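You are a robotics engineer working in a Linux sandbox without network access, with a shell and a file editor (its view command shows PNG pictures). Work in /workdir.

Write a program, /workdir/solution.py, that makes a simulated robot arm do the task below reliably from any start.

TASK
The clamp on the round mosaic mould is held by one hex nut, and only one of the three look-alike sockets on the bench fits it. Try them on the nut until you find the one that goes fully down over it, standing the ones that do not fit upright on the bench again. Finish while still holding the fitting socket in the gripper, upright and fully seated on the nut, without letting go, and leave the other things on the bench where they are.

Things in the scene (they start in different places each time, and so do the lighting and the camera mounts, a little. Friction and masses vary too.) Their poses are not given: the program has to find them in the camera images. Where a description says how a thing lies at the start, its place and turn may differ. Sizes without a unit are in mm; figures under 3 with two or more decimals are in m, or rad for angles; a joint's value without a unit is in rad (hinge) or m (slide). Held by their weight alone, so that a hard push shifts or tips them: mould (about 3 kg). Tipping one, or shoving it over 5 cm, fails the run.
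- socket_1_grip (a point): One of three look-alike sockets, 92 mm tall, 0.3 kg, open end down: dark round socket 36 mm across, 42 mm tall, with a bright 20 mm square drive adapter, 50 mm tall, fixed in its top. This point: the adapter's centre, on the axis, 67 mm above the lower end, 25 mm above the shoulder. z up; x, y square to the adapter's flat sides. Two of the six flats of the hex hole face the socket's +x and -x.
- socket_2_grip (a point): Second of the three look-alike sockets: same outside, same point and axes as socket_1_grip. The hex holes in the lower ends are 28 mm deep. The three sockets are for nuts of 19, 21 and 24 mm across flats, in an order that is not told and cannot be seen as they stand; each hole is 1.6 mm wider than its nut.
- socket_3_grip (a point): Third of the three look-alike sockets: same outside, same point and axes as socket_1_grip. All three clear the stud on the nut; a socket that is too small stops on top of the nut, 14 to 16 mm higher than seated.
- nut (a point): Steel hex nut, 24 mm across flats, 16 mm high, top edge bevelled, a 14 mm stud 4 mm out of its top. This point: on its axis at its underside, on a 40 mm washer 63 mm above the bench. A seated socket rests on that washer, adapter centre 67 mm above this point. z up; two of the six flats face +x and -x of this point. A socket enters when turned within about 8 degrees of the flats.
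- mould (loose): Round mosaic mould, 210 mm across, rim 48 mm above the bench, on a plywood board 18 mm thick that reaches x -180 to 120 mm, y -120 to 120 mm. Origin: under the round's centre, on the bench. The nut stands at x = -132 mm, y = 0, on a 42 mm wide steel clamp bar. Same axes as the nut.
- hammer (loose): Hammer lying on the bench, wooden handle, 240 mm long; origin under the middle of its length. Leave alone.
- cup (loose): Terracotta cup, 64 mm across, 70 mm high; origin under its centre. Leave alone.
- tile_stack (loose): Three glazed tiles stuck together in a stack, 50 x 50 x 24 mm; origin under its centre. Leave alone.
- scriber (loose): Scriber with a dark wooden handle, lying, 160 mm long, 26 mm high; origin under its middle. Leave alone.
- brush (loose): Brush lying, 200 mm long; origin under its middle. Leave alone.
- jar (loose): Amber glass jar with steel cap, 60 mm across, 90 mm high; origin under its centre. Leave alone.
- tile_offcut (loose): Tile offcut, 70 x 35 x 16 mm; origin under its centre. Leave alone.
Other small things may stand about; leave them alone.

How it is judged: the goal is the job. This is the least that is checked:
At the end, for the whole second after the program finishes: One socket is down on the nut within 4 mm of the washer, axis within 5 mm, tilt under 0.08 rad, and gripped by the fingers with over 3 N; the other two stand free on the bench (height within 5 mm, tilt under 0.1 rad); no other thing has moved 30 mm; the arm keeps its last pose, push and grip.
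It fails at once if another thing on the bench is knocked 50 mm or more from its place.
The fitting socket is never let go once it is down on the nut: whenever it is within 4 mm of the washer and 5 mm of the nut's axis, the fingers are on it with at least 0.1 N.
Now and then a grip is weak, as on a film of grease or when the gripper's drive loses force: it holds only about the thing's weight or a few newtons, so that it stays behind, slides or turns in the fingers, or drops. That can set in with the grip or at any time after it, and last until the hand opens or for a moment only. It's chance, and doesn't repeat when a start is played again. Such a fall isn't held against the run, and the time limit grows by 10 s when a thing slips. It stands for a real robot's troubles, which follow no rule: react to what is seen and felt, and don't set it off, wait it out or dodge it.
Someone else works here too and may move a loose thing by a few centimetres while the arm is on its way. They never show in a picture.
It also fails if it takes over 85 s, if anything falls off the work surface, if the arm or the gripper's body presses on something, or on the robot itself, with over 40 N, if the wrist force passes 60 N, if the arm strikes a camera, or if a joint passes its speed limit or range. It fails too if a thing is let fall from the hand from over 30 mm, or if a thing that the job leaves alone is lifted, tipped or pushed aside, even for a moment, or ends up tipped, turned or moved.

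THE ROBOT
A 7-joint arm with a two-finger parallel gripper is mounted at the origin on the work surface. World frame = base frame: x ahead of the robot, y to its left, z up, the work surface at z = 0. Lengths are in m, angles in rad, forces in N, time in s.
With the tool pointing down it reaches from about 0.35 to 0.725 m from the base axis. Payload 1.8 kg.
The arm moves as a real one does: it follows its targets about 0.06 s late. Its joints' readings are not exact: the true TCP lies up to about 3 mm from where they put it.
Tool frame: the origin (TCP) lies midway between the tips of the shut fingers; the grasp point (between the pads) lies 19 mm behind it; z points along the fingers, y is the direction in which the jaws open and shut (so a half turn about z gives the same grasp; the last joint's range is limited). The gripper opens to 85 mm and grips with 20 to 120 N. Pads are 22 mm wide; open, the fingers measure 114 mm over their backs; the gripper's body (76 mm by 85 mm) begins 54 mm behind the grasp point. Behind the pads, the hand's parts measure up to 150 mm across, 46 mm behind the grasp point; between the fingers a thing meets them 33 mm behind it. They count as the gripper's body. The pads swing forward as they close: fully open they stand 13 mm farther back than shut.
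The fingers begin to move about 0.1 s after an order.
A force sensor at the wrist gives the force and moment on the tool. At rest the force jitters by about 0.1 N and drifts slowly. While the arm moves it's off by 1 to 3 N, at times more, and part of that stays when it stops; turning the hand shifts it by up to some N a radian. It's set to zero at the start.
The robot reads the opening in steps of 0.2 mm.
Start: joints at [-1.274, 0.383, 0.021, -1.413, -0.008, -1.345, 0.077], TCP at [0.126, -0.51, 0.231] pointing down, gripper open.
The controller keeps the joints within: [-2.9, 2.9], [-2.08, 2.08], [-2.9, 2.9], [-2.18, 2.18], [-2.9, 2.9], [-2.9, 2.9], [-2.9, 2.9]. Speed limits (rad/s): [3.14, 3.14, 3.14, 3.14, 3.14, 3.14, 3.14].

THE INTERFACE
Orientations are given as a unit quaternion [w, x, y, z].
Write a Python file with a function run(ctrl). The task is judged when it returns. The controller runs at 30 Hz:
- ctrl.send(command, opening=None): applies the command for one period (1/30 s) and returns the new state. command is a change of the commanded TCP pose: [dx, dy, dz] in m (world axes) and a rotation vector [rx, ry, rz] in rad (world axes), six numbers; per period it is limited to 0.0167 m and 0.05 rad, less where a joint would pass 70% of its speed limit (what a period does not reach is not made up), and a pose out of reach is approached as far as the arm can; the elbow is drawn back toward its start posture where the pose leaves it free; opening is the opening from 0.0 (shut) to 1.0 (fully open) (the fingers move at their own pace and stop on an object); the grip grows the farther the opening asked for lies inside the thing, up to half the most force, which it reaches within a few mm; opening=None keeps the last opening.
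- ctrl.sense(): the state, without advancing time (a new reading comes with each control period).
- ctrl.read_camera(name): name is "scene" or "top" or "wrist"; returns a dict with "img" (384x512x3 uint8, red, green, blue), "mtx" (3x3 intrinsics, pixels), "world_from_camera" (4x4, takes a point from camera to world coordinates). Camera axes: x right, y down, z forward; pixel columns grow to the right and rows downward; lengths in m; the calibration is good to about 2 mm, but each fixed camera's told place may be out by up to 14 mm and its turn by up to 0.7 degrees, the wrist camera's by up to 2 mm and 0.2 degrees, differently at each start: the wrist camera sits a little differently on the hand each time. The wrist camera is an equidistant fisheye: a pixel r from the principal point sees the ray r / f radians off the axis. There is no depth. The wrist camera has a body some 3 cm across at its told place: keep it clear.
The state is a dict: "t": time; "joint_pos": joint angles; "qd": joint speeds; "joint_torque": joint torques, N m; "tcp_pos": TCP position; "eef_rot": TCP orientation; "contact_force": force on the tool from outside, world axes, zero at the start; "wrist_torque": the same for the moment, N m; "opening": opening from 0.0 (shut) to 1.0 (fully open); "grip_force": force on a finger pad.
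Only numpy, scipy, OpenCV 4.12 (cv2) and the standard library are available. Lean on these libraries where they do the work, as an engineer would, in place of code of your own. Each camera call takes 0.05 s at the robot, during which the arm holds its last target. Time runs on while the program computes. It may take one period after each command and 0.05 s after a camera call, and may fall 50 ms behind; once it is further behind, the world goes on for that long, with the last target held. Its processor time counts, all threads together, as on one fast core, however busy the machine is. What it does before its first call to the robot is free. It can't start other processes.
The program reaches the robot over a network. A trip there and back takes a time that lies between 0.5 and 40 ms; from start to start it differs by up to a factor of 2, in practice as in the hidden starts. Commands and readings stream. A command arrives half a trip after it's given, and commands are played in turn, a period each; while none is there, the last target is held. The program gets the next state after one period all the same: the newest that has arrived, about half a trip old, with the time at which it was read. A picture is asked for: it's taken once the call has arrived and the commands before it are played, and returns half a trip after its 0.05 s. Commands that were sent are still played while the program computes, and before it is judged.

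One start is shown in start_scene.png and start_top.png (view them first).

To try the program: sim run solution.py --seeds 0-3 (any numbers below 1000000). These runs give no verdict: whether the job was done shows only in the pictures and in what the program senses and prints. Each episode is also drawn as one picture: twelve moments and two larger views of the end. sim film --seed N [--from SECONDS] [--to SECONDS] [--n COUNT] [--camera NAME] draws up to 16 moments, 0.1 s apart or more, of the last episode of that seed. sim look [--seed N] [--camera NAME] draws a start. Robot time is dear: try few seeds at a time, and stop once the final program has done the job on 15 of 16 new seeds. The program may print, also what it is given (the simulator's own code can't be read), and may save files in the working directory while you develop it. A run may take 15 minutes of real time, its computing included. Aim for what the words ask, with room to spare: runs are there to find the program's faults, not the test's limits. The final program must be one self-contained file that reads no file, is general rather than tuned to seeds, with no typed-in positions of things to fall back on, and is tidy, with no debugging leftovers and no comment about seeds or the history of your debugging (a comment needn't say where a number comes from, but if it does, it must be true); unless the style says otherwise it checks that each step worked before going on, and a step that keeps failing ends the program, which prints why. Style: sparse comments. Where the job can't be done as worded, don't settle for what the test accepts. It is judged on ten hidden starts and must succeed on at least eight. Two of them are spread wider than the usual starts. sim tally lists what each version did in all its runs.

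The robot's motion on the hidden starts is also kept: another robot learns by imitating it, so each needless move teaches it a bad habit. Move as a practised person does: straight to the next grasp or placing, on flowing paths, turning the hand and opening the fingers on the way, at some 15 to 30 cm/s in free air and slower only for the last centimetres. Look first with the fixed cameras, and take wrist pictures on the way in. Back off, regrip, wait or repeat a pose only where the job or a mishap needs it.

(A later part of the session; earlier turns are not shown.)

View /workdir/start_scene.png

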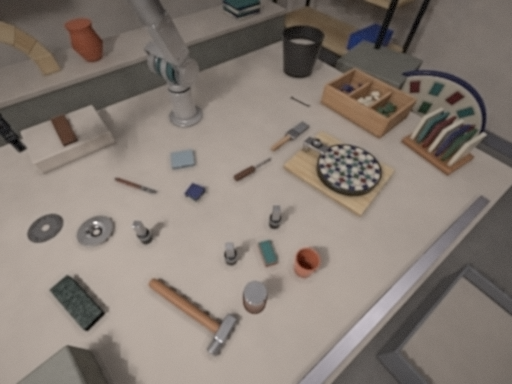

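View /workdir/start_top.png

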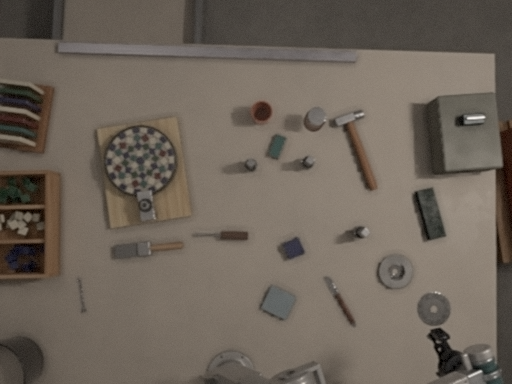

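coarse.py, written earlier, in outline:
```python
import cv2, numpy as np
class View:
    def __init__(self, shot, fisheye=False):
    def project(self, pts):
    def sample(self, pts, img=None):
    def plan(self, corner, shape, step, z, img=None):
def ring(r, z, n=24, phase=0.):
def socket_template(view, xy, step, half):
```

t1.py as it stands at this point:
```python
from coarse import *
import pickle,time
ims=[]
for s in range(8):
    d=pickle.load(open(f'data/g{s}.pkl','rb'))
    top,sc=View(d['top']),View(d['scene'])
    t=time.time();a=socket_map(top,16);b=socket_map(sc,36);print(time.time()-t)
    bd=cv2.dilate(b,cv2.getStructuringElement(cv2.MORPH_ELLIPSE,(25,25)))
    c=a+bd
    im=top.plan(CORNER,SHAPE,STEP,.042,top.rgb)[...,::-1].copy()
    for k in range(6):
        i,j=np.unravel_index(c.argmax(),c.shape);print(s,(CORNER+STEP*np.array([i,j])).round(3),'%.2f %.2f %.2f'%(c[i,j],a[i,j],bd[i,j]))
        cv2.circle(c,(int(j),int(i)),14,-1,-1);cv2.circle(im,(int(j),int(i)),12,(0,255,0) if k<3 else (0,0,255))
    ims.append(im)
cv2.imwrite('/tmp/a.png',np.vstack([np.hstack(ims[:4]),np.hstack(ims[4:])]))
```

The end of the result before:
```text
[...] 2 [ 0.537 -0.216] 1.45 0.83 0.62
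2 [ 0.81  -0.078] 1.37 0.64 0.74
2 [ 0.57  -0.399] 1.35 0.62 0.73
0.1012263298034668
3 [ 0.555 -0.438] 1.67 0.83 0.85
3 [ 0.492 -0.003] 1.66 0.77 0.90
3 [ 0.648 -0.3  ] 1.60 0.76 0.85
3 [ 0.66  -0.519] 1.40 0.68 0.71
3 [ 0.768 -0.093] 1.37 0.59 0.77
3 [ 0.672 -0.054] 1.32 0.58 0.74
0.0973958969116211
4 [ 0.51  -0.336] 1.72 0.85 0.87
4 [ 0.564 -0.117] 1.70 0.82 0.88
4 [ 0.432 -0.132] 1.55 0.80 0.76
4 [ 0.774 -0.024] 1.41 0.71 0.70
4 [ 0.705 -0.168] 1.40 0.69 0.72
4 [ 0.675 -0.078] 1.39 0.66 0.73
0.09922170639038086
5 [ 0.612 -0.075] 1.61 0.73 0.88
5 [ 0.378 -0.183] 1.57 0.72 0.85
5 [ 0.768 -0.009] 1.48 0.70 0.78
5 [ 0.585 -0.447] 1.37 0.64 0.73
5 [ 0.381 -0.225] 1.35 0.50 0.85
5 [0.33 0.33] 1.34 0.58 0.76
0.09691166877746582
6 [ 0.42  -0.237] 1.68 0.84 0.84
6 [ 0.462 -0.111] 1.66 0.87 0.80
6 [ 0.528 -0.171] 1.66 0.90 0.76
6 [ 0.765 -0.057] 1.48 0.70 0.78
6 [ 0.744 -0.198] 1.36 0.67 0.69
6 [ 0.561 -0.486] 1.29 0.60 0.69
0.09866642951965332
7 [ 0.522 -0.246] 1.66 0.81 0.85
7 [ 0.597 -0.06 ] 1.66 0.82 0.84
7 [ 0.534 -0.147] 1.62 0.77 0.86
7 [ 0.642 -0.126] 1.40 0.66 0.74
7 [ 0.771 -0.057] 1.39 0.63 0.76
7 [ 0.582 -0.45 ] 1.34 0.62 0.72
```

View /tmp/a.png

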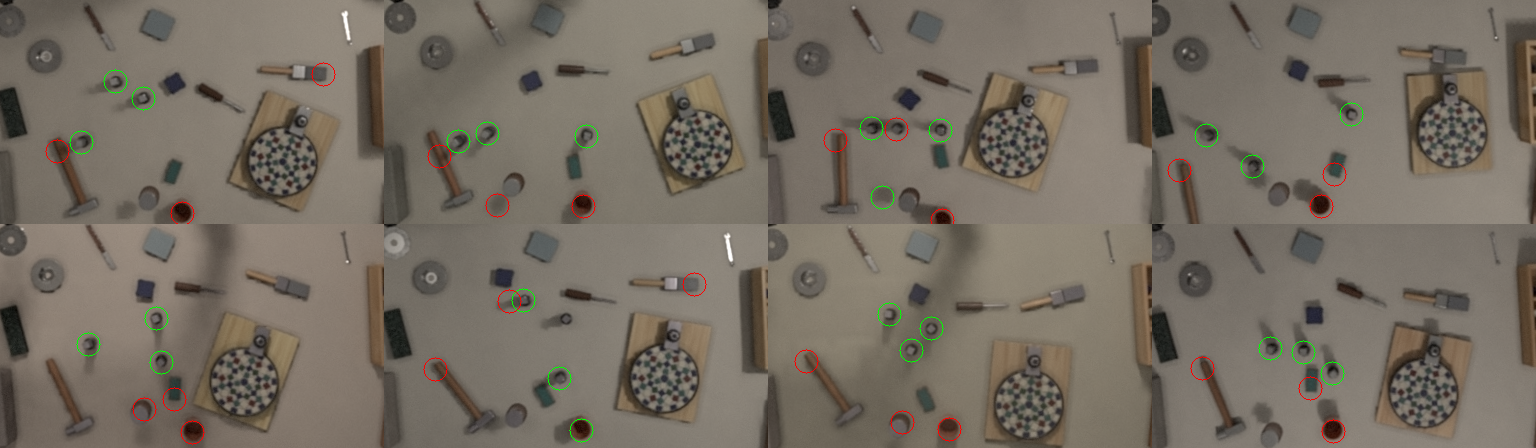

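```bash
cd /workdir; cat > coarse2.py <<'E'
from coarse import View, ring
import cv2,numpy as np
STEP=.003; CORNER=np.array([.15,-.60]); SHAPE=(224,416)
def disc(r0,r1,step=STEP):
    n=int(np.ceil(r1/step)); r=np.hypot(*np.mgrid[-n:n+1,-n:n+1])*step
    k=((r>=r0)&(r<=r1)).astype(np.float32); return k/k.sum()
def socket_template(view, xy, step, half, P):
    up=4
    t=np.ones(((2*half+1)*up,)*2,np.float32)
    mask=np.zeros(t.shape,np.uint8)
    eye=view.eye-np.r_[xy,0]
    for pts,shade in ((np.r_[ring(.018,0),ring(.018,.042)],P[0]),(np.r_[ring(.0113,.042),ring(.0113,.092)],P[1]),(ring(.0113,.092),P[2])):
        q=eye[:2]+(pts[:,:2]-eye[:2])*((eye[2]-.042)/(eye[2]-pts[:,2:]))
        px=cv2.convexHull(np.round((q[:,::-1]/step+half+.5)*up-.5).astype(np.int32))
        cv2.fillConvexPoly(t,px,shade); cv2.fillConvexPoly(mask,px,1)
    t=cv2.GaussianBlur(cv2.resize(t,None,fx=1/up,fy=1/up,interpolation=cv2.INTER_AREA),(0,0),P[3]/step)
    mask=cv2.dilate(mask[up//2::up,up//2::up].copy(),np.ones((P[4],P[4]),np.uint8))
    return t,mask
def socket_map(view, half,P):
    tile=32
    shape=(SHAPE[0]+2*half,SHAPE[1]+2*half)
    plan=view.plan(CORNER-half*STEP,shape,STEP,.042)
    out=np.zeros(SHAPE,np.float32)
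    for i in range(0,SHAPE[0],tile):
        for j in range(0,SHAPE[1],tile):
            t,m=socket_template(view,CORNER+STEP*(np.array([i,j])+tile/2),STEP,half,P)
            x,y,w,h=cv2.boundingRect(m)
            roi=plan[i+y:i+y+h+tile-1,j+x:j+x+w+tile-1]
            t=t[y:y+h,x:x+w]
            ncc=cv2.matchTemplate(roi,t,cv2.TM_CCOEFF_NORMED)
            gain=cv2.matchTemplate(roi,t,cv2.TM_CCOEFF)/(t.var()*t.size*np.median(roi))
            out[i:i+tile,j:j+tile]=ncc*np.clip(gain/.6,0,1)
    return out
def tint(view):
    p=np.log(cv2.GaussianBlur(view.plan(CORNER,SHAPE,STEP,.042,view.rgb).astype(np.float32),(0,0),1.5)+8)
    p-=p.mean(2,keepdims=True)
    p-=np.median(p[::4,::4],(0,1))
    return cv2.filter2D(np.linalg.norm(p,axis=2),-1,disc(0,.018))
def find_mould(top):
    g=top.plan(CORNER,SHAPE,STEP,.046); L=np.log(g+8)
    busy=np.abs(L-cv2.GaussianBlur(L,(0,0),3))
    fit=cv2.filter2D(np.minimum(busy,.25),-1,disc(0,.095))
    i,j=np.unravel_index(fit.argmax(),fit.shape)
    rim=cv2.filter2D(L,-1,disc(.109,.115))+cv2.filter2D(L,-1,disc(.085,.096))-2*cv2.filter2D(L,-1,disc(.099,.105))
    near=np.zeros(SHAPE,np.uint8);cv2.circle(near,(int(j),int(i)),7,1,-1)
    _,q,_,(j2,i2)=cv2.minMaxLoc(rim,near)
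    c=CORNER+STEP*np.array([i2,j2])
    a=np.radians(np.arange(0,360,.5)); u=np.c_[np.cos(a),np.sin(a),0*a]
    best=[]
    for r in (.129,.132,.135):
        p=(np.r_[c,0]-r*u)[:,None]
        s=lambda pts: np.log(top.sample(p+pts)+8)
        dark=s(ring(.016,.063))
        best.append(s(ring(.007,.08)).mean(1)+s(ring(.025,.06)).mean(1)-2*dark.mean(1)-dark.std(1))
    best=np.array(best);k=best.max(0).argmax()
    far=np.abs((a-a[k]+np.pi)%(2*np.pi)-np.pi)>.2
    return c,a[k],fit.max(),q,best.max(),best.max(0)[far].max()
E
cat > t1.py <<'E'
from coarse2 import *
import pickle,time,itertools
truth=[[(.576,-.357),(.393,-.255),(.444,-.171)],[(.573,-.378),(.549,-.291),(.558,.006)],[(.534,-.291),(.54,-.084),(.537,-.216)],[(.555,-.438),(.492,-.003),(.648,-.3)],[(.51,-.336),(.564,-.117),(.432,-.132)],[(.612,-.075),(.378,-.183),(.435,-.054)],[(.42,-.237),(.462,-.111),(.528,-.171)],[(.522,-.246),(.597,-.06),(.534,-.147)]]
D=[pickle.load(open(f'data/g{s}.pkl','rb')) for s in range(8)]
def ev(maps):
    tr=[];fa=[]
    for c,T in zip(maps,truth):
        c=c.copy()
        for p in T:
            i,j=((np.array(p)-CORNER)/STEP).round().astype(int); tr.append(c[i-3:i+4,j-3:j+4].max())
        for p in T:
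            i,j=((np.array(p)-CORNER)/STEP).round().astype(int);cv2.circle(c,(int(j),int(i)),16,-1,-1)
        fa.append(c.max())
    return 'true min %.2f mean %.2f false max %.2f mean %.2f'%(min(tr),np.mean(tr),max(fa),np.mean(fa))
pen=[np.clip(tint(View(d['top']))-.06,0,1)*3 for d in D]
el=cv2.getStructuringElement(cv2.MORPH_ELLIPSE,(27,27))
for P in [(.3,.7,1.05,.003,9),(.3,.5,1.05,.002,7),(.25,.5,1.,.002,5),(.3,.6,1.2,.0025,7),(.3,.5,1.,.0025,11)]:
    A=[socket_map(View(d['top']),16,P) for d in D]; B=[cv2.dilate(socket_map(View(d['scene']),36,P),el) for d in D]
    print(P);print(' top',ev([a-p for a,p in zip(A,pen)]));print(' sc ',ev(B));print(' sum',ev([a+.6*b-p for a,b,p in zip(A,B,pen)]))
for d in D: print(find_mould(View(d['top'])))
E
python t1.py
```

```text
(0.3, 0.7, 1.05, 0.003, 9)
 top true min 0.69 mean 0.80 false max 0.65 mean 0.62
 sc  true min 0.58 mean 0.83 false max 0.90 mean 0.86
 sum true min 1.07 mean 1.29 false max 1.10 mean 1.01
(0.3, 0.5, 1.05, 0.002, 7)
 top true min 0.64 mean 0.79 false max 0.67 mean 0.62
 sc  true min 0.59 mean 0.83 false max 0.88 mean 0.86
 sum true min 1.07 mean 1.28 false max 1.07 mean 0.93
(0.25, 0.5, 1.0, 0.002, 5)
 top true min 0.61 mean 0.78 false max 0.72 mean 0.66
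 sc  true min 0.62 mean 0.83 false max 0.90 mean 0.86
 sum true min 1.07 mean 1.28 false max 1.10 mean 0.93
(0.3, 0.6, 1.2, 0.0025, 7)
 top true min 0.49 mean 0.74 false max 0.67 mean 0.64
 sc  true min 0.53 mean 0.82 false max 0.89 mean 0.87
 sum true min 0.89 mean 1.23 false max 1.05 mean 0.97
(0.3, 0.5, 1.0, 0.0025, 11)
 top true min 0.70 mean 0.80 false max 0.61 mean 0.58
 sc  true min 0.65 mean 0.83 false max 0.88 mean 0.87
 sum true min 1.11 mean 1.30 false max 0.99 mean 0.93
(array([0.633, 0.243]), np.float64(5.8555796404409755), np.float32(0.17828313), 0.6011991500854492, np.float32(0.84306914), np.float32(0.1717657))
(array([0.582, 0.336]), np.float64(0.34033920413889424), np.float32(0.17386056), 0.6004390716552734, np.float32(0.7923354), np.float32(0.15540965))
(array([0.576, 0.132]), np.float64(5.934119456780721), np.float32(0.16724867), 0.58233642578125, np.float32(0.9036157), np.float32(0.081054926))
(array([0.804, 0.633]), np.float64(0.3490658503988659), np.float32(0.18553475), 0.2473444938659668, np.float32(0.5220164), np.float32(0.0045935344))
(array([0.621, 0.129]), np.float64(5.916666164260777), np.float32(0.17302385), 0.5733470916748047, np.float32(0.91769254), np.float32(0.040597193))
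(array([0.612, 0.237]), np.float64(6.082472443200238), np.float32(0.17012629), 0.7393913269042969, np.float32(0.8716963), np.float32(0.060353115))
(array([0.69, 0.18]), np.float64(6.178465552059927), np.float32(0.15955666), 0.5985307693481445, np.float32(0.8879903), np.float32(-0.0160558))
(array([0.744, 0.639]), np.float64(4.974188368183839), np.float32(0.17243783), 0.12712574005126953, np.float32(0.2101208), np.float32(0.080723345))
```

```bash
cd /workdir; cat > ex1.py <<'E'
import numpy as np, pickle
from scipy.spatial.transform import Rotation as Rot
def down(yaw): return Rot.from_euler('z',yaw)*Rot.from_euler('x',np.pi)
def run(ctrl):
    s=ctrl.sense(); log=[]; shots=[]
    R0=Rot.from_quat(s['eef_rot'],scalar_first=True); m=R0.as_matrix()
    st={'p':np.r_[s['tcp_pos'],np.arctan2(m[1,0],m[0,0])],'R':R0}
    def go(goal,T,op=None,pics=()):
        a=st['p'].copy(); n=int(T*30)
        for i in range(1,n+1):
            u=i/n; p=a+(np.array(goal)-a)*(u*u*(3-2*u))
            R=down(p[3]); s=ctrl.send(np.r_[p[:3]-st['p'][:3],(R*st['R'].inv()).as_rotvec()],op)
            st['p'],st['R']=p,R; log.append((p,s))
            if i in pics: pic()
    def pic():
        b=ctrl.sense(); w=ctrl.read_camera('wrist'); shots.append((st['p'].copy(),b,w,ctrl.sense()))
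    go([.39,-.28,.17,-.3],2.0,.6,(40,48,54)); go(st['p'],.4); pic()
    go([.39,-.24,.14,-.3],.6); go(st['p'],.3); pic()
    go([.39,-.24,.14,.7],1.2); go(st['p'],.3); pic()
    go([.48,.22,.19,0],2.2,None,(45,55)); go(st['p'],.3); pic()
    go([.47,.28,.16,0],.7); go(st['p'],.3); pic()
    go([.47,.28,.16,1.],1.2); go(st['p'],.3); pic()
    go([.51,.29,.12,0.],1.2); go(st['p'],.3); pic()
    pickle.dump((log,shots),open('data/ex1.pkl','wb'))
E
sim run ex1.py --seeds 0; python -c "
import pickle,cv2,numpy as np
from scipy.spatial.transform import Rotation as R
np.set_printoptions(precision=4,suppress=True,linewidth=160)
log,sh=pickle.load(open('data/ex1.pkl','rb'))
im=[s[2]['img'][...,::-1] for s in sh]
cv2.imwrite('/tmp/a.png',np.vstack([np.hstack(im[i*3:i*3+3]) for i in range(4)]))
for p,b,w,s in sh:
    T=np.eye(4);T[:3,:3]=R.from_quat(s['eef_rot'],scalar_first=True).as_matrix();T[:3,3]=s['tcp_pos']
    print(b['t'],s['t'],p,s['tcp_pos']-p[:3],(np.linalg.inv(T)@w['world_from_camera'])[:3,3],T[:3,2],s['contact_force'],s['opening'])
"
```

View /tmp/a.png

```text
seed 0: ran (13.38 s)
  peaks (forces smoothed over 0.04 s; joint_speed as a share of its limit): {'wrist_N': 4.8, 'joint_speed': 0.4}
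seed 0 drawn, picture: /workdir/pics/film_10_0.png
1 run
1.325 1.3917 [ 0.3227 -0.3388  0.1854 -0.5641] [-0.0023 -0.0001  0.003 ] [ 0.0619  0.0377 -0.1435] [ 0.0055 -0.0069 -1.    ] [-2.4928  0.8762 -0.3885] 0.5991803278688524
1.6583 1.725 [ 0.363  -0.3036  0.1762 -0.406 ] [-0.0014  0.0008  0.004 ] [ 0.06    0.0368 -0.1434] [ 0.0144 -0.0041 -0.9999] [2.3651 2.572  0.7805] 0.5991803278688524
1.925 1.9917 [ 0.3827 -0.2863  0.1717 -0.3285] [-0.007  -0.0002  0.0007] [ 0.0614  0.0369 -0.1449] [-0.0016 -0.0019 -1.    ] [-4.6088  0.959   0.2599] 0.5991803278688524
2.5917 2.6583 [ 0.39 -0.28  0.17 -0.3 ] [-0.006  -0.005   0.0018] [ 0.0663  0.0224 -0.1422] [ 0.0025 -0.0116 -0.9999] [-3.7614 -1.3807 -0.0818] 0.5991803278688524
3.5583 3.625 [ 0.39 -0.24  0.14 -0.3 ] [-0.0073 -0.0041  0.0017] [ 0.0659  0.0235 -0.1422] [ 0.0008 -0.0093 -1.    ] [-4.0767 -1.138  -0.4314] 0.5991803278688524
5.125 5.1917 [ 0.39 -0.24  0.14  0.7 ] [-0.0054 -0.0027  0.002 ] [ 0.0657  0.0241 -0.1422] [ 0.0095 -0.0031 -0.9999] [-4.9098 -5.1691 -0.1008] 0.5991803278688524
6.6917 6.75 [0.4585 0.1099 0.178  0.1675] [-0.0066 -0.0022  0.0013] [ 0.0618  0.0338 -0.1411] [ 0.0095 -0.0003 -1.    ] [-4.8024 -2.3198  1.2087] 0.5991803278688524
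7.0833 7.15 [0.4733 0.1859 0.1863 0.0519] [-0.0063  0.0007  0.0013] [ 0.0632  0.0306 -0.141 ] [ 0.0096  0.0003 -1.    ] [-2.1415  0.2682  0.8327] 0.5991803278688524
7.8167 7.8833 [0.48 0.22 0.19 0.  ] [-0.0037 -0.0087  0.002 ] [ 0.0661  0.0247 -0.1423] [ 0.005  -0.014  -0.9999] [-4.1837 -2.5564  0.5293] 0.5991803278688524
8.8833 8.95 [0.47 0.28 0.16 0.  ] [-0.0031 -0.0049  0.0019] [ 0.0654  0.0234 -0.1423] [ 0.0075 -0.0078 -0.9999] [-5.0311 -2.214  -0.1547] 0.5991803278688524
10.45 10.5083 [0.47 0.28 0.16 1.  ] [-0.0048 -0.0028  0.0016] [ 0.0659  0.0239 -0.1423] [ 0.009  -0.0004 -1.    ] [-4.0939 -6.0255 -0.0506] 0.5991803278688524
12.0083 12.075 [0.51 0.29 0.12 0.  ] [-0.0056 -0.0033  0.0021] [ 0.0655  0.024  -0.1423] [ 0.0051 -0.0088 -0.9999] [-4.3652 -1.9905 -0.203 ] 0.5991803278688524
```

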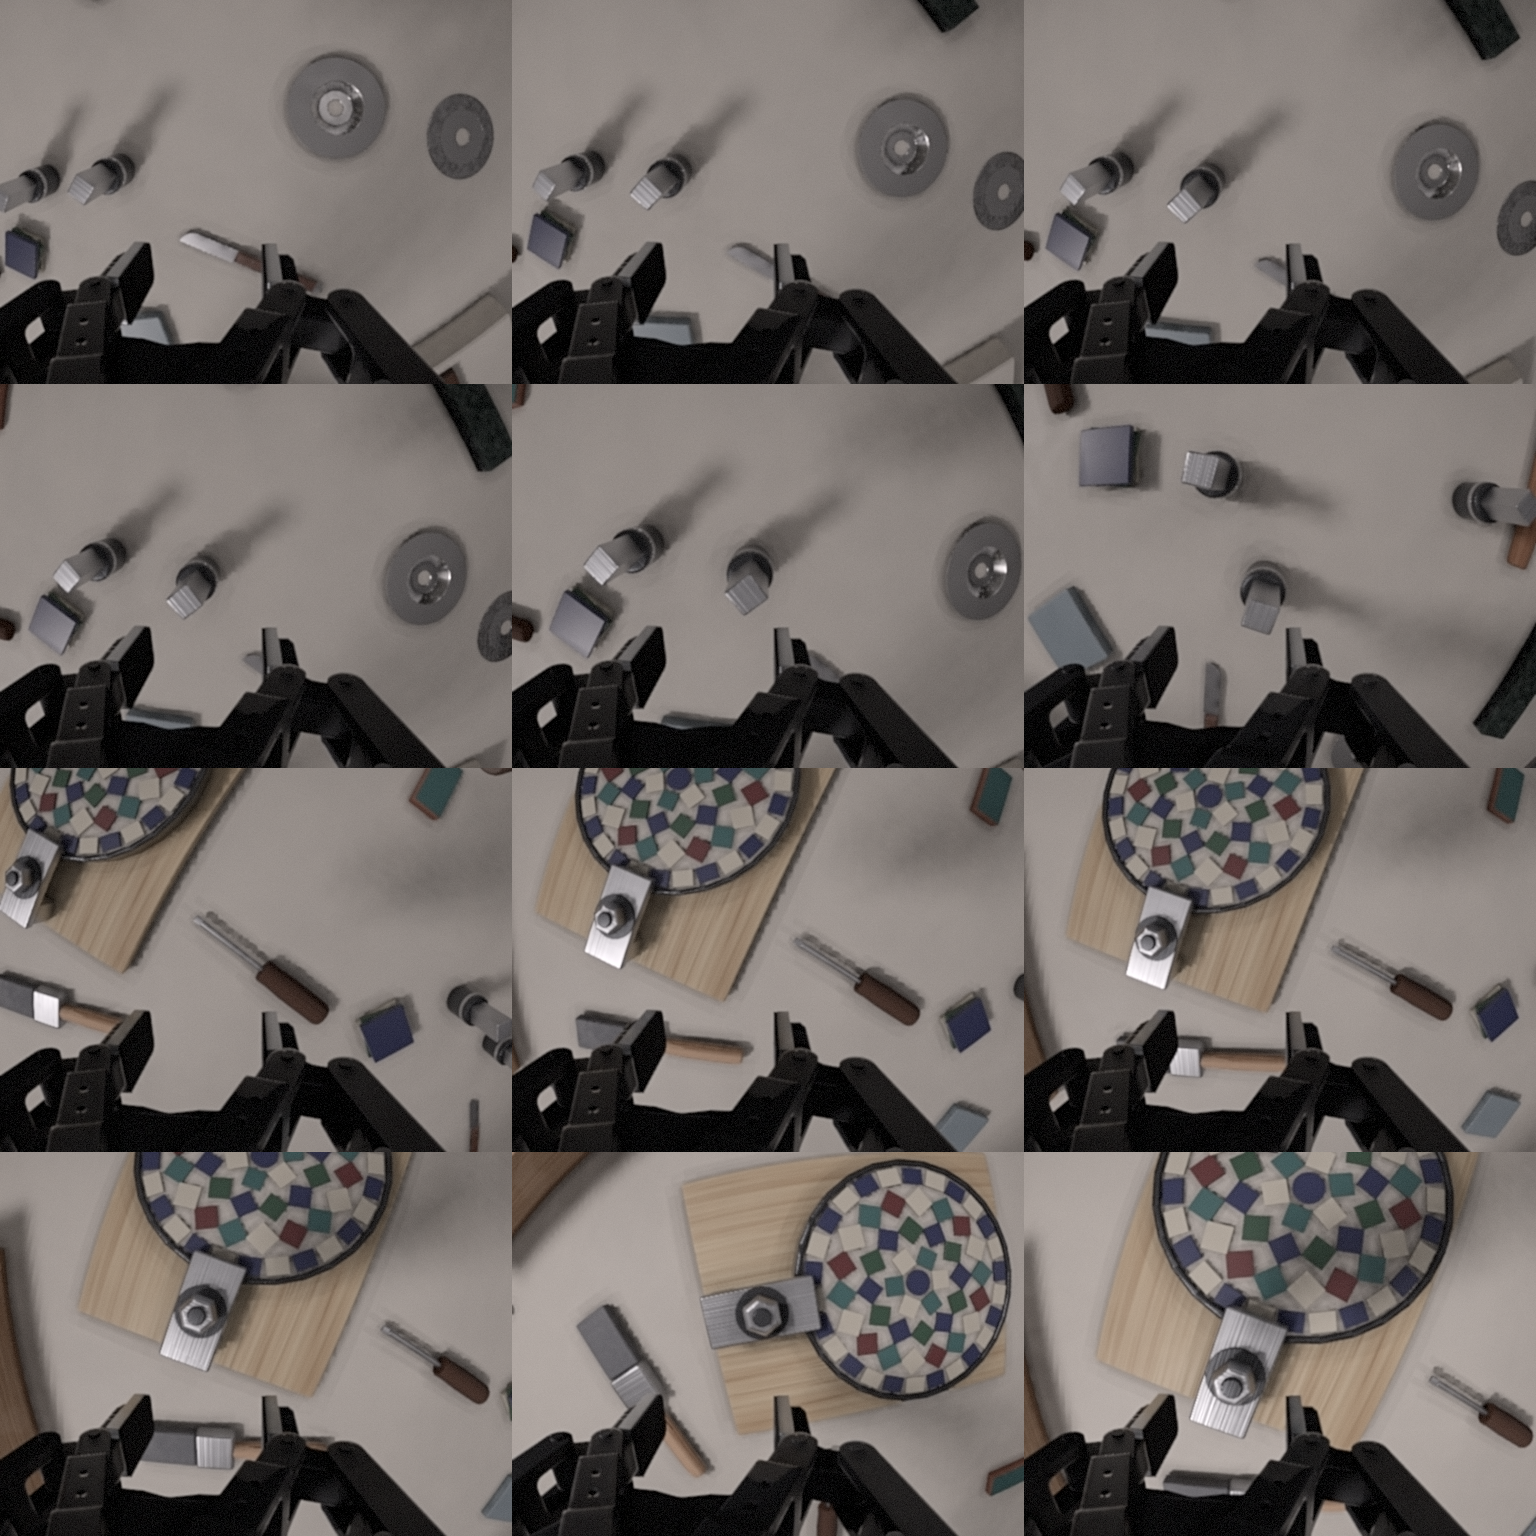

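```bash
cd /workdir; python -c "
import pickle,cv2,numpy as np
from scipy.spatial.transform import Rotation as R
np.set_printoptions(precision=2,suppress=True,linewidth=160)
log,sh=pickle.load(open('data/ex1.pkl','rb'))
for i,(p,s) in enumerate(log):
    if i<115 and i%2==0 or i>330:
        e=(R.from_quat(s['eef_rot'],scalar_first=True)*(R.from_euler('z',p[3])*R.from_euler('x',np.pi)).inv()).as_rotvec()
        print(i,'%.3f'%s['t'],p*1e3,(s['tcp_pos']-p[:3])*1e3,e*1e3,s['contact_force'])
c=[(0,100,178),(3,192,205),(4,237,197),(5,240,212),(8,128,170),(9,200,160),(10,250,165),(11,210,222)]
im=[cv2.resize(sh[k][2]['img'][y-48:y+48,x-48:x+48,::-1],None,fx=4,fy=4,interpolation=cv2.INTER_CUBIC) for k,x,y in c]
cv2.imwrite('/tmp/a.png',np.vstack([np.hstack(im[:4]),np.hstack(im[4:])]))
"
```

View /tmp/a.png

```text
0 0.025 [  130.79  -506.54   229.44 -1317.98] [-0.19 -0.17  0.04] [ 7.34 -6.63 -0.89] [ 0.14 -0.05  0.06]
2 0.092 [  132.46  -505.08   229.05 -1311.43] [-2.85 -2.84  0.88] [ -0.72  -3.34 -10.15] [ 0.09 -0.21  0.22]
4 0.158 [  135.68  -502.26   228.32 -1298.77] [-7.57 -6.09  2.32] [ -7.75   2.85 -20.  ] [-0.92 -0.16  0.03]
6 0.225 [  140.35  -498.19   227.25 -1280.45] [-9.89 -7.46  2.66] [ -8.07   3.76 -28.51] [-0.89 -0.06 -0.16]
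8 0.292 [  146.34  -492.95   225.87 -1256.92] [-11.    -8.19   2.89] [ -7.19   2.63 -34.96] [ 0.04 -0.57 -0.36]
10 0.358 [  153.54  -486.66   224.22 -1228.64] [-12.93  -9.45   3.35] [ -8.3    5.08 -39.26] [-1.29  0.56  0.5 ]
12 0.425 [  161.83  -479.41   222.32 -1196.06] [-13.4  -10.11   3.61] [ -8.08   4.27 -42.95] [-1.5  -0.33  0.9 ]
14 0.492 [  171.11  -471.3    220.19 -1159.63] [-13.59 -10.65   3.81] [ -7.91   3.49 -45.66] [-0.37  0.35  0.23]
16 0.558 [  181.25  -462.44   217.87 -1119.8 ] [-14.28 -11.35   4.08] [ -8.39   3.78 -48.01] [-1.58  0.74 -0.77]
18 0.625 [  192.14  -452.92   215.37 -1077.03] [-14.85 -11.93   4.29] [ -8.62   3.31 -50.59] [-1.94  0.36 -0.6 ]
20 0.692 [  203.67  -442.85   212.73 -1031.76] [-15.3  -12.36   4.47] [ -8.73   2.7  -52.76] [-2.16  0.41 -0.06]
22 0.758 [ 215.71 -432.32  209.96 -984.47] [-15.77 -12.76   4.61] [ -8.87   2.32 -54.58] [-3.17 -1.11  0.96]
24 0.825 [ 228.16 -421.44  207.11 -935.58] [-16.13 -13.04   4.76] [ -9.06   1.77 -56.  ] [-2.5  -0.48  0.1 ]
26 0.892 [ 240.9  -410.31  204.19 -885.56] [-16.35 -13.23   4.86] [ -9.17   1.19 -56.97] [-2.08 -0.84 -1.02]
28 0.958 [ 253.81 -399.03  201.23 -834.87] [-16.47 -13.3    4.91] [ -9.2    0.66 -57.43] [-2.91 -0.82 -0.17]
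30 1.025 [ 266.77 -387.7   198.26 -783.95] [-16.53 -13.29   4.95] [ -9.22   0.11 -57.62] [-0.28  0.72 -0.23]
32 1.092 [ 279.68 -376.41  195.3  -733.25] [-16.47 -13.16   4.96] [ -9.16  -0.38 -57.28] [-2.39  0.01 -0.  ]
34 1.158 [ 292.42 -365.28  192.38 -683.24] [-16.29 -12.91   4.94] [ -9.14  -0.79 -56.39] [-2.01 -0.13 -0.2 ]
36 1.225 [ 304.86 -354.41  189.52 -634.35] [-15.92 -12.5    4.88] [ -9.06  -1.19 -54.91] [-2.19 -0.2  -0.06]
38 1.292 [ 316.91 -343.88  186.76 -587.05] [-15.26 -11.86   4.8 ] [ -9.02  -1.64 -52.46] [-3.7  -0.95 -0.25]
40 1.425 [ 328.43 -333.81  184.12 -541.79] [-2.58  0.77  3.61] [  5.75 -17.01 -30.13] [ 1.47  4.23 -1.12]
42 1.492 [ 339.32 -324.29  181.62 -499.02] [-18.8  -14.43   6.54] [-22.8   10.81 -43.18] [-4.35 -2.24  0.74]
44 1.558 [ 349.47 -315.43  179.29 -459.19] [-26.4  -22.11   7.38] [-33.01  17.86 -62.94] [-8.94 -2.55  0.87]
46 1.625 [ 358.74 -307.32  177.17 -422.76] [-18.87 -14.27   6.2 ] [-11.61  -2.88 -60.86] [-2.    1.59  0.54]
48 1.758 [ 367.04 -300.07  175.27 -390.17] [-5.03  0.78  3.85] [  2.34 -10.5  -23.51] [-0.77  3.55 -1.89]
50 1.825 [ 374.24 -293.77  173.61 -361.89] [-16.43 -14.85   5.61] [-27.18   6.38 -32.78] [-4.52 -2.87  1.64]
52 1.892 [ 380.23 -288.54  172.24 -338.37] [-22.28 -18.99   4.5 ] [-29.95  17.49 -49.52] [-11.05  -0.89   3.09]
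54 2.025 [ 384.9  -284.46  171.17 -320.05] [-2.49  2.83  1.01] [  2.75 -10.44 -10.95] [ 2.03  1.12 -0.09]
56 2.092 [ 388.12 -281.64  170.43 -307.39] [-8.21 -2.45  1.7 ] [-10.11   4.94 -12.22] [-6.46 -1.35  0.02]
58 2.158 [ 389.79 -280.19  170.05 -300.84] [-9.52 -6.27  1.65] [-10.46   0.51 -20.13] [-3.98 -0.48  0.4 ]
60 2.225 [ 390. -280.  170. -300.] [-10.16  -6.59   1.33] [-12.61   5.44 -17.11] [-4.74 -2.38  0.11]
62 2.292 [ 390. -280.  170. -300.] [-6.88 -2.93  1.17] [ -7.12   1.17 -12.31] [-4.37 -0.27 -0.12]
64 2.358 [ 390. -280.  170. -300.] [-3.18 -0.37  1.36] [-6.52 -3.54 -4.91] [-3.7  -0.56 -0.62]
66 2.425 [ 390. -280.  170. -300.] [-0.95  1.45  1.53] [-6.21 -6.75 -0.88] [-3.25 -0.18 -0.13]
68 2.492 [ 390. -280.  170. -300.] [-2.12 -0.73  1.63] [-10.77  -4.62  -1.07] [-4.18 -1.62 -0.66]
70 2.558 [ 390. -280.  170. -300.] [-3.53 -2.6   1.78] [-10.61  -4.99  -7.06] [-3.65 -1.08  0.28]
72 2.692 [ 390.   -279.64  169.73 -300.  ] [-6.47 -5.55  2.07] [-10.99  -2.2  -14.62] [-3.82 -1.18 -0.21]
74 2.758 [ 390.   -277.04  167.78 -300.  ] [-7.11 -8.    3.92] [-10.76  -0.89 -16.04] [-3.73 -1.1  -0.57]
76 2.825 [ 390.   -272.46  164.34 -300.  ] [ -6.52 -12.12   6.65] [-14.3   -2.84 -17.43] [-3.84 -1.47  0.89]
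78 2.892 [ 390.   -266.56  159.92 -300.  ] [ -4.88 -14.07   6.88] [-15.89  -5.85 -16.47] [-3.51 -3.32  1.17]
80 2.958 [ 390. -260.  155. -300.] [ -4.06 -10.86   5.89] [ -8.02  -4.2  -14.19] [-3.9  -0.97 -0.01]
82 3.025 [ 390.   -253.44  150.08 -300.  ] [-3.26 -7.76  5.56] [-5.56 -0.84 -6.1 ] [-3.97 -2.26  1.15]
84 3.092 [ 390.   -247.54  145.66 -300.  ] [-2.   -4.18  5.01] [-4.5  -0.55 -0.15] [-3.97  0.24  0.16]
86 3.158 [ 390.   -242.96  142.22 -300.  ] [-1.25 -1.84  4.21] [-2.47 -3.76 -0.6 ] [-3.54 -0.01 -1.17]
88 3.225 [ 390.   -240.36  140.27 -300.  ] [-3.29 -2.73  3.25] [-7.78 -0.49 -1.31] [-4.07 -1.88 -0.06]
90 3.292 [ 390. -240.  140. -300.] [-3.7  -0.94  1.73] [-6.93 -1.41 -4.33] [-3.9  -0.75 -0.52]
92 3.358 [ 390. -240.  140. -300.] [-3.88 -1.11  1.55] [-8.07 -2.1  -5.82] [-3.63 -1.26 -0.33]
94 3.425 [ 390. -240.  140. -300.] [-5.03 -2.69  1.68] [-10.49  -1.27  -8.27] [-3.99 -1.54  0.02]
96 3.492 [ 390. -240.  140. -300.] [-5.98 -3.16  1.61] [ -9.22  -1.31 -11.63] [-3.89 -0.78 -0.35]
98 3.558 [ 390. -240.  140. -300.] [-6.78 -3.81  1.67] [ -9.58  -1.   -13.11] [-3.84 -1.4  -0.13]
100 3.692 [ 390.   -240.    140.   -291.08] [-7.24 -4.09  1.68] [ -9.83  -1.1  -21.52] [-3.8  -1.56 -0.35]
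102 3.758 [ 390.   -240.    140.   -265.71] [-6.9  -3.15  1.62] [ -8.55  -1.68 -35.43] [-3.59 -1.17 -0.11]
104 3.825 [ 390.   -240.    140.   -225.93] [-6.54 -2.73  1.66] [ -8.75  -1.99 -48.27] [-3.51 -1.49 -0.02]
106 3.892 [ 390.  -240.   140.  -173.8] [-6.27 -2.49  1.65] [ -8.83  -2.29 -60.41] [-3.91 -1.27 -0.58]
108 3.958 [ 390.   -240.    140.   -111.39] [-5.73 -2.27  1.58] [ -8.09  -3.26 -70.86] [-4.2  -1.28 -0.27]
110 4.025 [ 390.   -240.    140.    -40.74] [-5.07 -2.18  1.54] [ -7.39  -4.37 -79.26] [-4.55 -1.2  -0.04]
112 4.092 [ 390.   -240.    140.     36.08] [-4.5  -2.38  1.49] [ -7.04  -5.26 -84.89] [-4.31 -2.23  0.01]
114 4.158 [ 390.   -240.    140.    117.01] [-3.86 -2.69  1.68] [ -6.83  -6.72 -88.34] [-4.47 -3.8  -0.43]
331 11.775 [510. 290. 120.   0.] [-7.26 -4.08  2.5 ] [ -9.45  -2.92 -14.98] [-4.26 -2.3   0.08]
332 11.808 [510. 290. 120.   0.] [-6.93 -3.9   2.49] [ -9.2   -3.42 -15.28] [-4.49 -2.27 -0.07]
333 11.842 [510. 290. 120.   0.] [-6.63 -3.76  2.51] [ -9.    -3.9  -15.27] [-4.59 -2.51 -0.05]
334 11.875 [510. 290. 120.   0.] [-6.45 -3.52  2.49] [ -8.56  -4.11 -15.32] [-4.61 -2.43 -0.22]
335 11.908 [510. 290. 120.   0.] [-6.32 -3.38  2.4 ] [ -8.4   -4.23 -15.23] [-4.4  -2.3   0.18]
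336 11.942 [510. 290. 120.   0.] [-6.14 -3.31  2.35] [ -8.32  -4.45 -15.31] [-4.23 -1.9  -0.13]
337 11.975 [510. 290. 120.   0.] [-6.   -3.25  2.27] [ -8.35  -4.61 -14.75] [-4.21 -2.58 -0.3 ]
338 12.008 [510. 290. 120.   0.] [-5.85 -3.26  2.23] [ -8.49  -4.83 -14.33] [-4.33 -2.53 -0.5 ]
```

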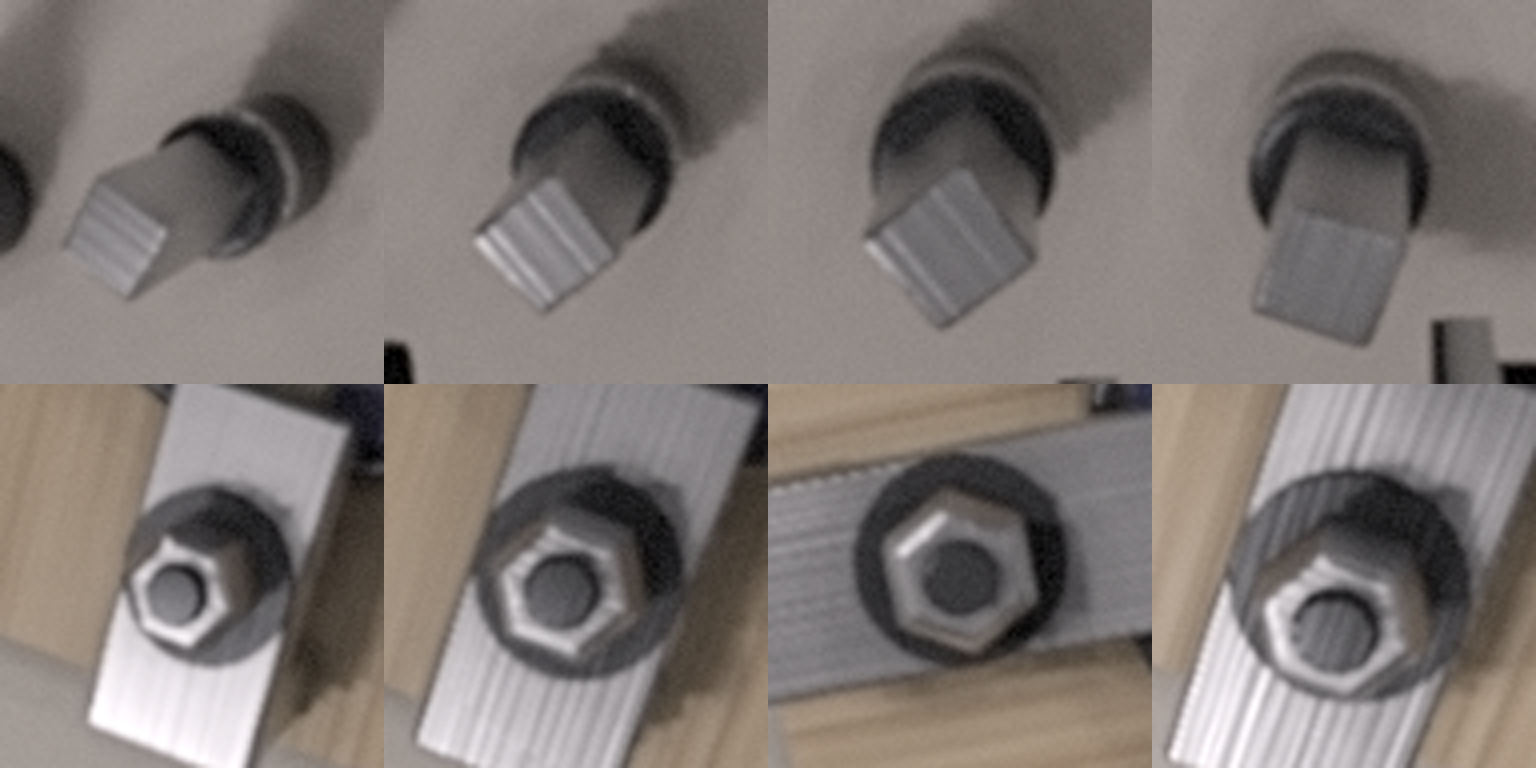

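```bash
cd /workdir; python -c "
import pickle,cv2,numpy as np
from scipy.spatial.transform import Rotation as R
np.set_printoptions(precision=4,suppress=True,linewidth=160)
for k in range(8):
    d=pickle.load(open(f'data/g{k}.pkl','rb'));s=d['s']
    T=np.eye(4);T[:3,:3]=R.from_quat(s['eef_rot'],scalar_first=True).as_matrix();T[:3,3]=s['tcp_pos']
    C=np.linalg.inv(T)@d['wrist']['world_from_camera']
    print(s['joint_pos'],s['tcp_pos'],T[:3,2],np.arctan2(T[1,0],T[0,0]).round(4),C[:3,3],C[:3,2],d['wrist']['mtx'][[0,0,1],[0,2,2]])
log,sh=pickle.load(open('data/ex1.pkl','rb'))
for p,s in log[:5]: print(s['joint_pos'],s['qd'])
"
```

```text
[-1.2716  0.3833  0.026  -1.4173 -0.0013 -1.3459  0.072 ] [ 0.1306 -0.5067  0.2295] [ 0.0065  0.0073 -1.    ] -1.3188 [ 0.0657  0.0239 -0.1422] [-0.2674  0.0007  0.9636] [334.906  255.9818 197.7954]
[-1.2716  0.3833  0.026  -1.4174 -0.0013 -1.3459  0.072 ] [ 0.1306 -0.5067  0.2295] [ 0.0065  0.0073 -1.    ] -1.3188 [ 0.0656  0.0239 -0.1423] [-0.2674  0.0006  0.9636] [334.906  255.9818 197.7954]
[-1.2716  0.3833  0.026  -1.4173 -0.0013 -1.3458  0.072 ] [ 0.1306 -0.5067  0.2295] [ 0.0065  0.0073 -1.    ] -1.3188 [ 0.0656  0.0239 -0.1423] [-0.2674  0.0006  0.9636] [334.906  255.9818 197.7954]
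[-1.2716  0.3833  0.026  -1.4173 -0.0012 -1.3459  0.072 ] [ 0.1306 -0.5067  0.2295] [ 0.0065  0.0073 -1.    ] -1.3188 [ 0.0656  0.0239 -0.1423] [-0.2674  0.0007  0.9636] [334.906  255.9818 197.7954]
[-1.2716  0.3833  0.026  -1.4173 -0.0013 -1.3459  0.072 ] [ 0.1306 -0.5067  0.2295] [ 0.0065  0.0073 -1.    ] -1.3187 [ 0.0656  0.0239 -0.1422] [-0.2674  0.0006  0.9636] [334.906  255.9818 197.7954]
[-1.2716  0.3833  0.026  -1.4174 -0.0013 -1.3459  0.072 ] [ 0.1306 -0.5067  0.2295] [ 0.0065  0.0073 -1.    ] -1.3187 [ 0.0657  0.0239 -0.1423] [-0.2673  0.0006  0.9636] [334.906  255.9818 197.7954]
[-1.2716  0.3833  0.026  -1.4174 -0.0013 -1.3459  0.072 ] [ 0.1306 -0.5067  0.2295] [ 0.0065  0.0072 -1.    ] -1.3188 [ 0.0656  0.0239 -0.1422] [-0.2674  0.0006  0.9636] [334.906  255.9818 197.7954]
[-1.2716  0.3833  0.026  -1.4174 -0.0013 -1.3459  0.072 ] [ 0.1306 -0.5067  0.2295] [ 0.0065  0.0073 -1.    ] -1.3188 [ 0.0657  0.0239 -0.1423] [-0.2673  0.0007  0.9636] [334.906  255.9818 197.7954]
[-1.2716  0.3833  0.026  -1.4174 -0.0011 -1.3459  0.072 ] [ 0.004  -0.0003 -0.0017 -0.0025  0.0063  0.0026  0.0004]
[-1.2715  0.3825  0.026  -1.4185 -0.0018 -1.3434  0.0742] [ 0.0222 -0.0579 -0.0219 -0.0898 -0.0563  0.1828  0.1062]
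[-1.2704  0.3804  0.0253 -1.421  -0.0066 -1.3386  0.0766] [ 0.0455 -0.058  -0.0155 -0.0465 -0.2277  0.0861  0.0386]
[-1.2689  0.3786  0.0248 -1.4228 -0.0136 -1.3361  0.077 ] [ 0.0276 -0.0543 -0.008  -0.0618 -0.1306  0.0692  0.0012]
[-1.2677  0.3767  0.024  -1.4254 -0.0145 -1.3332  0.0771] [ 0.0655 -0.0565 -0.0405 -0.0954  0.0014  0.0951  0.0014]
```

```bash
cd /workdir; cat > fine.py <<'E'
import cv2,numpy as np,time
from coarse import View,ring
def tensor(view):
    L=cv2.GaussianBlur(np.sqrt(view.rgb.astype(np.float32)+4),(0,0),.7)
    gx=cv2.Sobel(L,-1,1,0,scale=1/8);gy=cv2.Sobel(L,-1,0,1,scale=1/8)
    m=np.full((1,3),1/3,np.float32)
    return cv2.merge([cv2.transform(a,m) for a in (gx*gx,2*gx*gy,gy*gy)])
def arc(r,z,n,cx=0,a0=0,a1=2*np.pi):
    a=a0+(np.arange(n)+.5)*(a1-a0)/n
    return np.c_[cx+r*np.cos(a),r*np.sin(a),np.full(n,z),-np.sin(a),np.cos(a),0*a]
def line(p,q,n):
    p,q=np.array(p,float),np.array(q,float);u=(np.arange(n)[:,None]+.5)/n
    return np.c_[p+u*(q-p),np.tile((q-p)/np.linalg.norm(q-p),(n,1))]
def polygon(af,sides,z,n):
    c=ring(af/2/np.cos(np.pi/sides),z,sides,np.pi/sides)
    return np.vstack([line(c[k-1],c[k],n) for k in range(sides)])
def rz(a): c,s=np.cos(a),np.sin(a); return np.array([[c,-s,0],[s,c,0],[0,0,1]])
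def proj(view,c):
    r=np.sqrt(c[0]**2+c[1]**2)+np.float32(1e-9);k=np.arctan2(r,c[2])/r
    K=view.K.astype(np.float32)
    return c[0]*k*K[0,0]+K[0,2],c[1]*k*K[1,1]+K[1,2]
def search(view,G,model,pose,reach,step,yaws):
    g=np.arange(-round(reach/step),round(reach/step)+1)*step
    off=np.stack(np.meshgrid(g,g,[0],indexing='ij'),-1).reshape(-1,3)
    oc=(off@view.R).T.astype(np.float32)[:,:,None]
    out=[]
    for y in yaws:
        R=rz(pose[3]+y);P=model[:,:3]@R.T+pose[:3]
        t=view.project(P+1e-4*model[:,3:]@R.T)-view.project(P);t/=np.linalg.norm(t,axis=1,keepdims=True)
        w=np.c_[t[:,1]**2,-t[:,0]*t[:,1],t[:,0]**2].astype(np.float32)
        u,v=proj(view,oc+((P-view.eye)@view.R).T.astype(np.float32)[:,None])
        s=cv2.remap(G,u,v,cv2.INTER_LINEAR)
        e=s[...,0]*w[:,0]+s[...,1]*w[:,1]+s[...,2]*w[:,2]
        e=np.sqrt(np.maximum(2*e-s[...,0]-s[...,2],0))
        out.append((e/(e+.3)).mean(1))
    out=np.array(out);i,j=np.unravel_index(out.argmax(),out.shape)
    return pose+np.r_[off[j],yaws[i]],out[i,j]
def hidden(P,eye,r,z0,z1):
    h=np.zeros(len(P),bool)
    for z in np.linspace(z0,z1,8):
        u=(z-P[:,2])/(eye[2]-P[:,2]);q=P[:,:2]+u[:,None]*(eye[:2]-P[:,:2])
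        h|=(u>0)&(np.hypot(*q.T)<r)
    return h
def socket_model(eye,n):
    sh=arc(.018,.042,5*n); sh=sh[~hidden(sh,eye,.012,.043,.092)]
    return np.vstack([sh,polygon(.02,4,.092,n)])
def fit(view,model_fn,pose,stages):
    G=tensor(view)
    for reach,step,yaws,n in stages:
        eye=(view.eye-pose[:3])@rz(pose[3])
        pose,q=search(view,G,model_fn(eye,n),pose,reach,step,yaws)
    return pose,q
D=np.radians
SOCK=[(.054,.002,D([-36,-18,0,18,36]),3),(.003,.001,D(np.arange(-45,45,6)),6),(.001,.00025,D(np.arange(-4,5)),10)]
def draw(view,model,pose,half=60,k=3):
    uv=view.project(model[:,:3]@rz(pose[3]).T+pose[:3]);c=view.project(pose[:3]+[0,0,model[:,2].mean()]).astype(int)
    im=cv2.resize(cv2.getRectSubPix(view.rgb,(2*half+1,)*2,(float(c[0]),float(c[1])))[...,::-1],None,fx=k,fy=k,interpolation=cv2.INTER_CUBIC)
    for p in (uv-c+half+.5)*k-.5: cv2.circle(im,tuple(np.round(p).astype(int)),1,(0,255,0),-1)
    return im
E
cat > t2.py <<'E'
from fine import *
import pickle
np.set_printoptions(precision=4,suppress=True)
log,sh=pickle.load(open('data/ex1.pkl','rb'))
ims=[]
for pr in ([.393,-.255],[.444,-.171]):
  for k in range(6):
    v=View(sh[k][2],True);t=time.time()
    p,q=fit(v,socket_model,np.r_[pr,0,0],SOCK);print(k,p,q,time.time()-t)
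    ims.append(draw(v,socket_model((v.eye-p[:3])@rz(p[3]),8),p,42))
pl=[]
for k in (8,9,10,11):
    v=View(sh[k][2],True)
    g=np.arange(-191,191)*.0004
    P=np.stack(np.meshgrid(g+.02,g,[0],indexing='ij'),-1)[:,:,0]@rz(-.427).T+[.513,.298,.060]
    pl.append(v.sample(P,v.rgb)[...,::-1])
pl=np.hstack(pl)
cv2.imwrite('/tmp/a.png',np.vstack([np.hstack(ims[:6])[:,:1528],np.hstack(ims[6:])[:,:1528],pl]))
E
python t2.py
```

View /tmp/a.png

```text
0 [ 0.384  -0.254   0.      0.2443] 0.57549226 0.04724311828613281
1 [ 0.384  -0.2545  0.      0.3142] 0.65687084 0.04057598114013672
2 [ 0.3828 -0.255   0.      0.3316] 0.660458 0.03780817985534668
3 [ 0.383  -0.2552  0.      0.384 ] 0.6396287 0.03871321678161621
4 [ 0.3837 -0.2555  0.      0.3665] 0.5928089 0.04075121879577637
5 [ 0.3848 -0.258   0.      0.3665] 0.6085824 0.03877592086791992
0 [ 0.431  -0.1725  0.     -0.2618] 0.43493143 0.043196916580200195
1 [ 0.4315 -0.1715  0.      0.384 ] 0.5687095 0.04090094566345215
2 [ 0.431  -0.1715  0.      0.384 ] 0.60910916 0.03924417495727539
3 [ 0.4305 -0.1718  0.      0.4363] 0.6614564 0.03802752494812012
4 [ 0.4312 -0.172   0.      0.4014] 0.68180394 0.03887939453125
5 [ 0.432  -0.1748  0.      0.4538] 0.66377467 0.039667606353759766
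```

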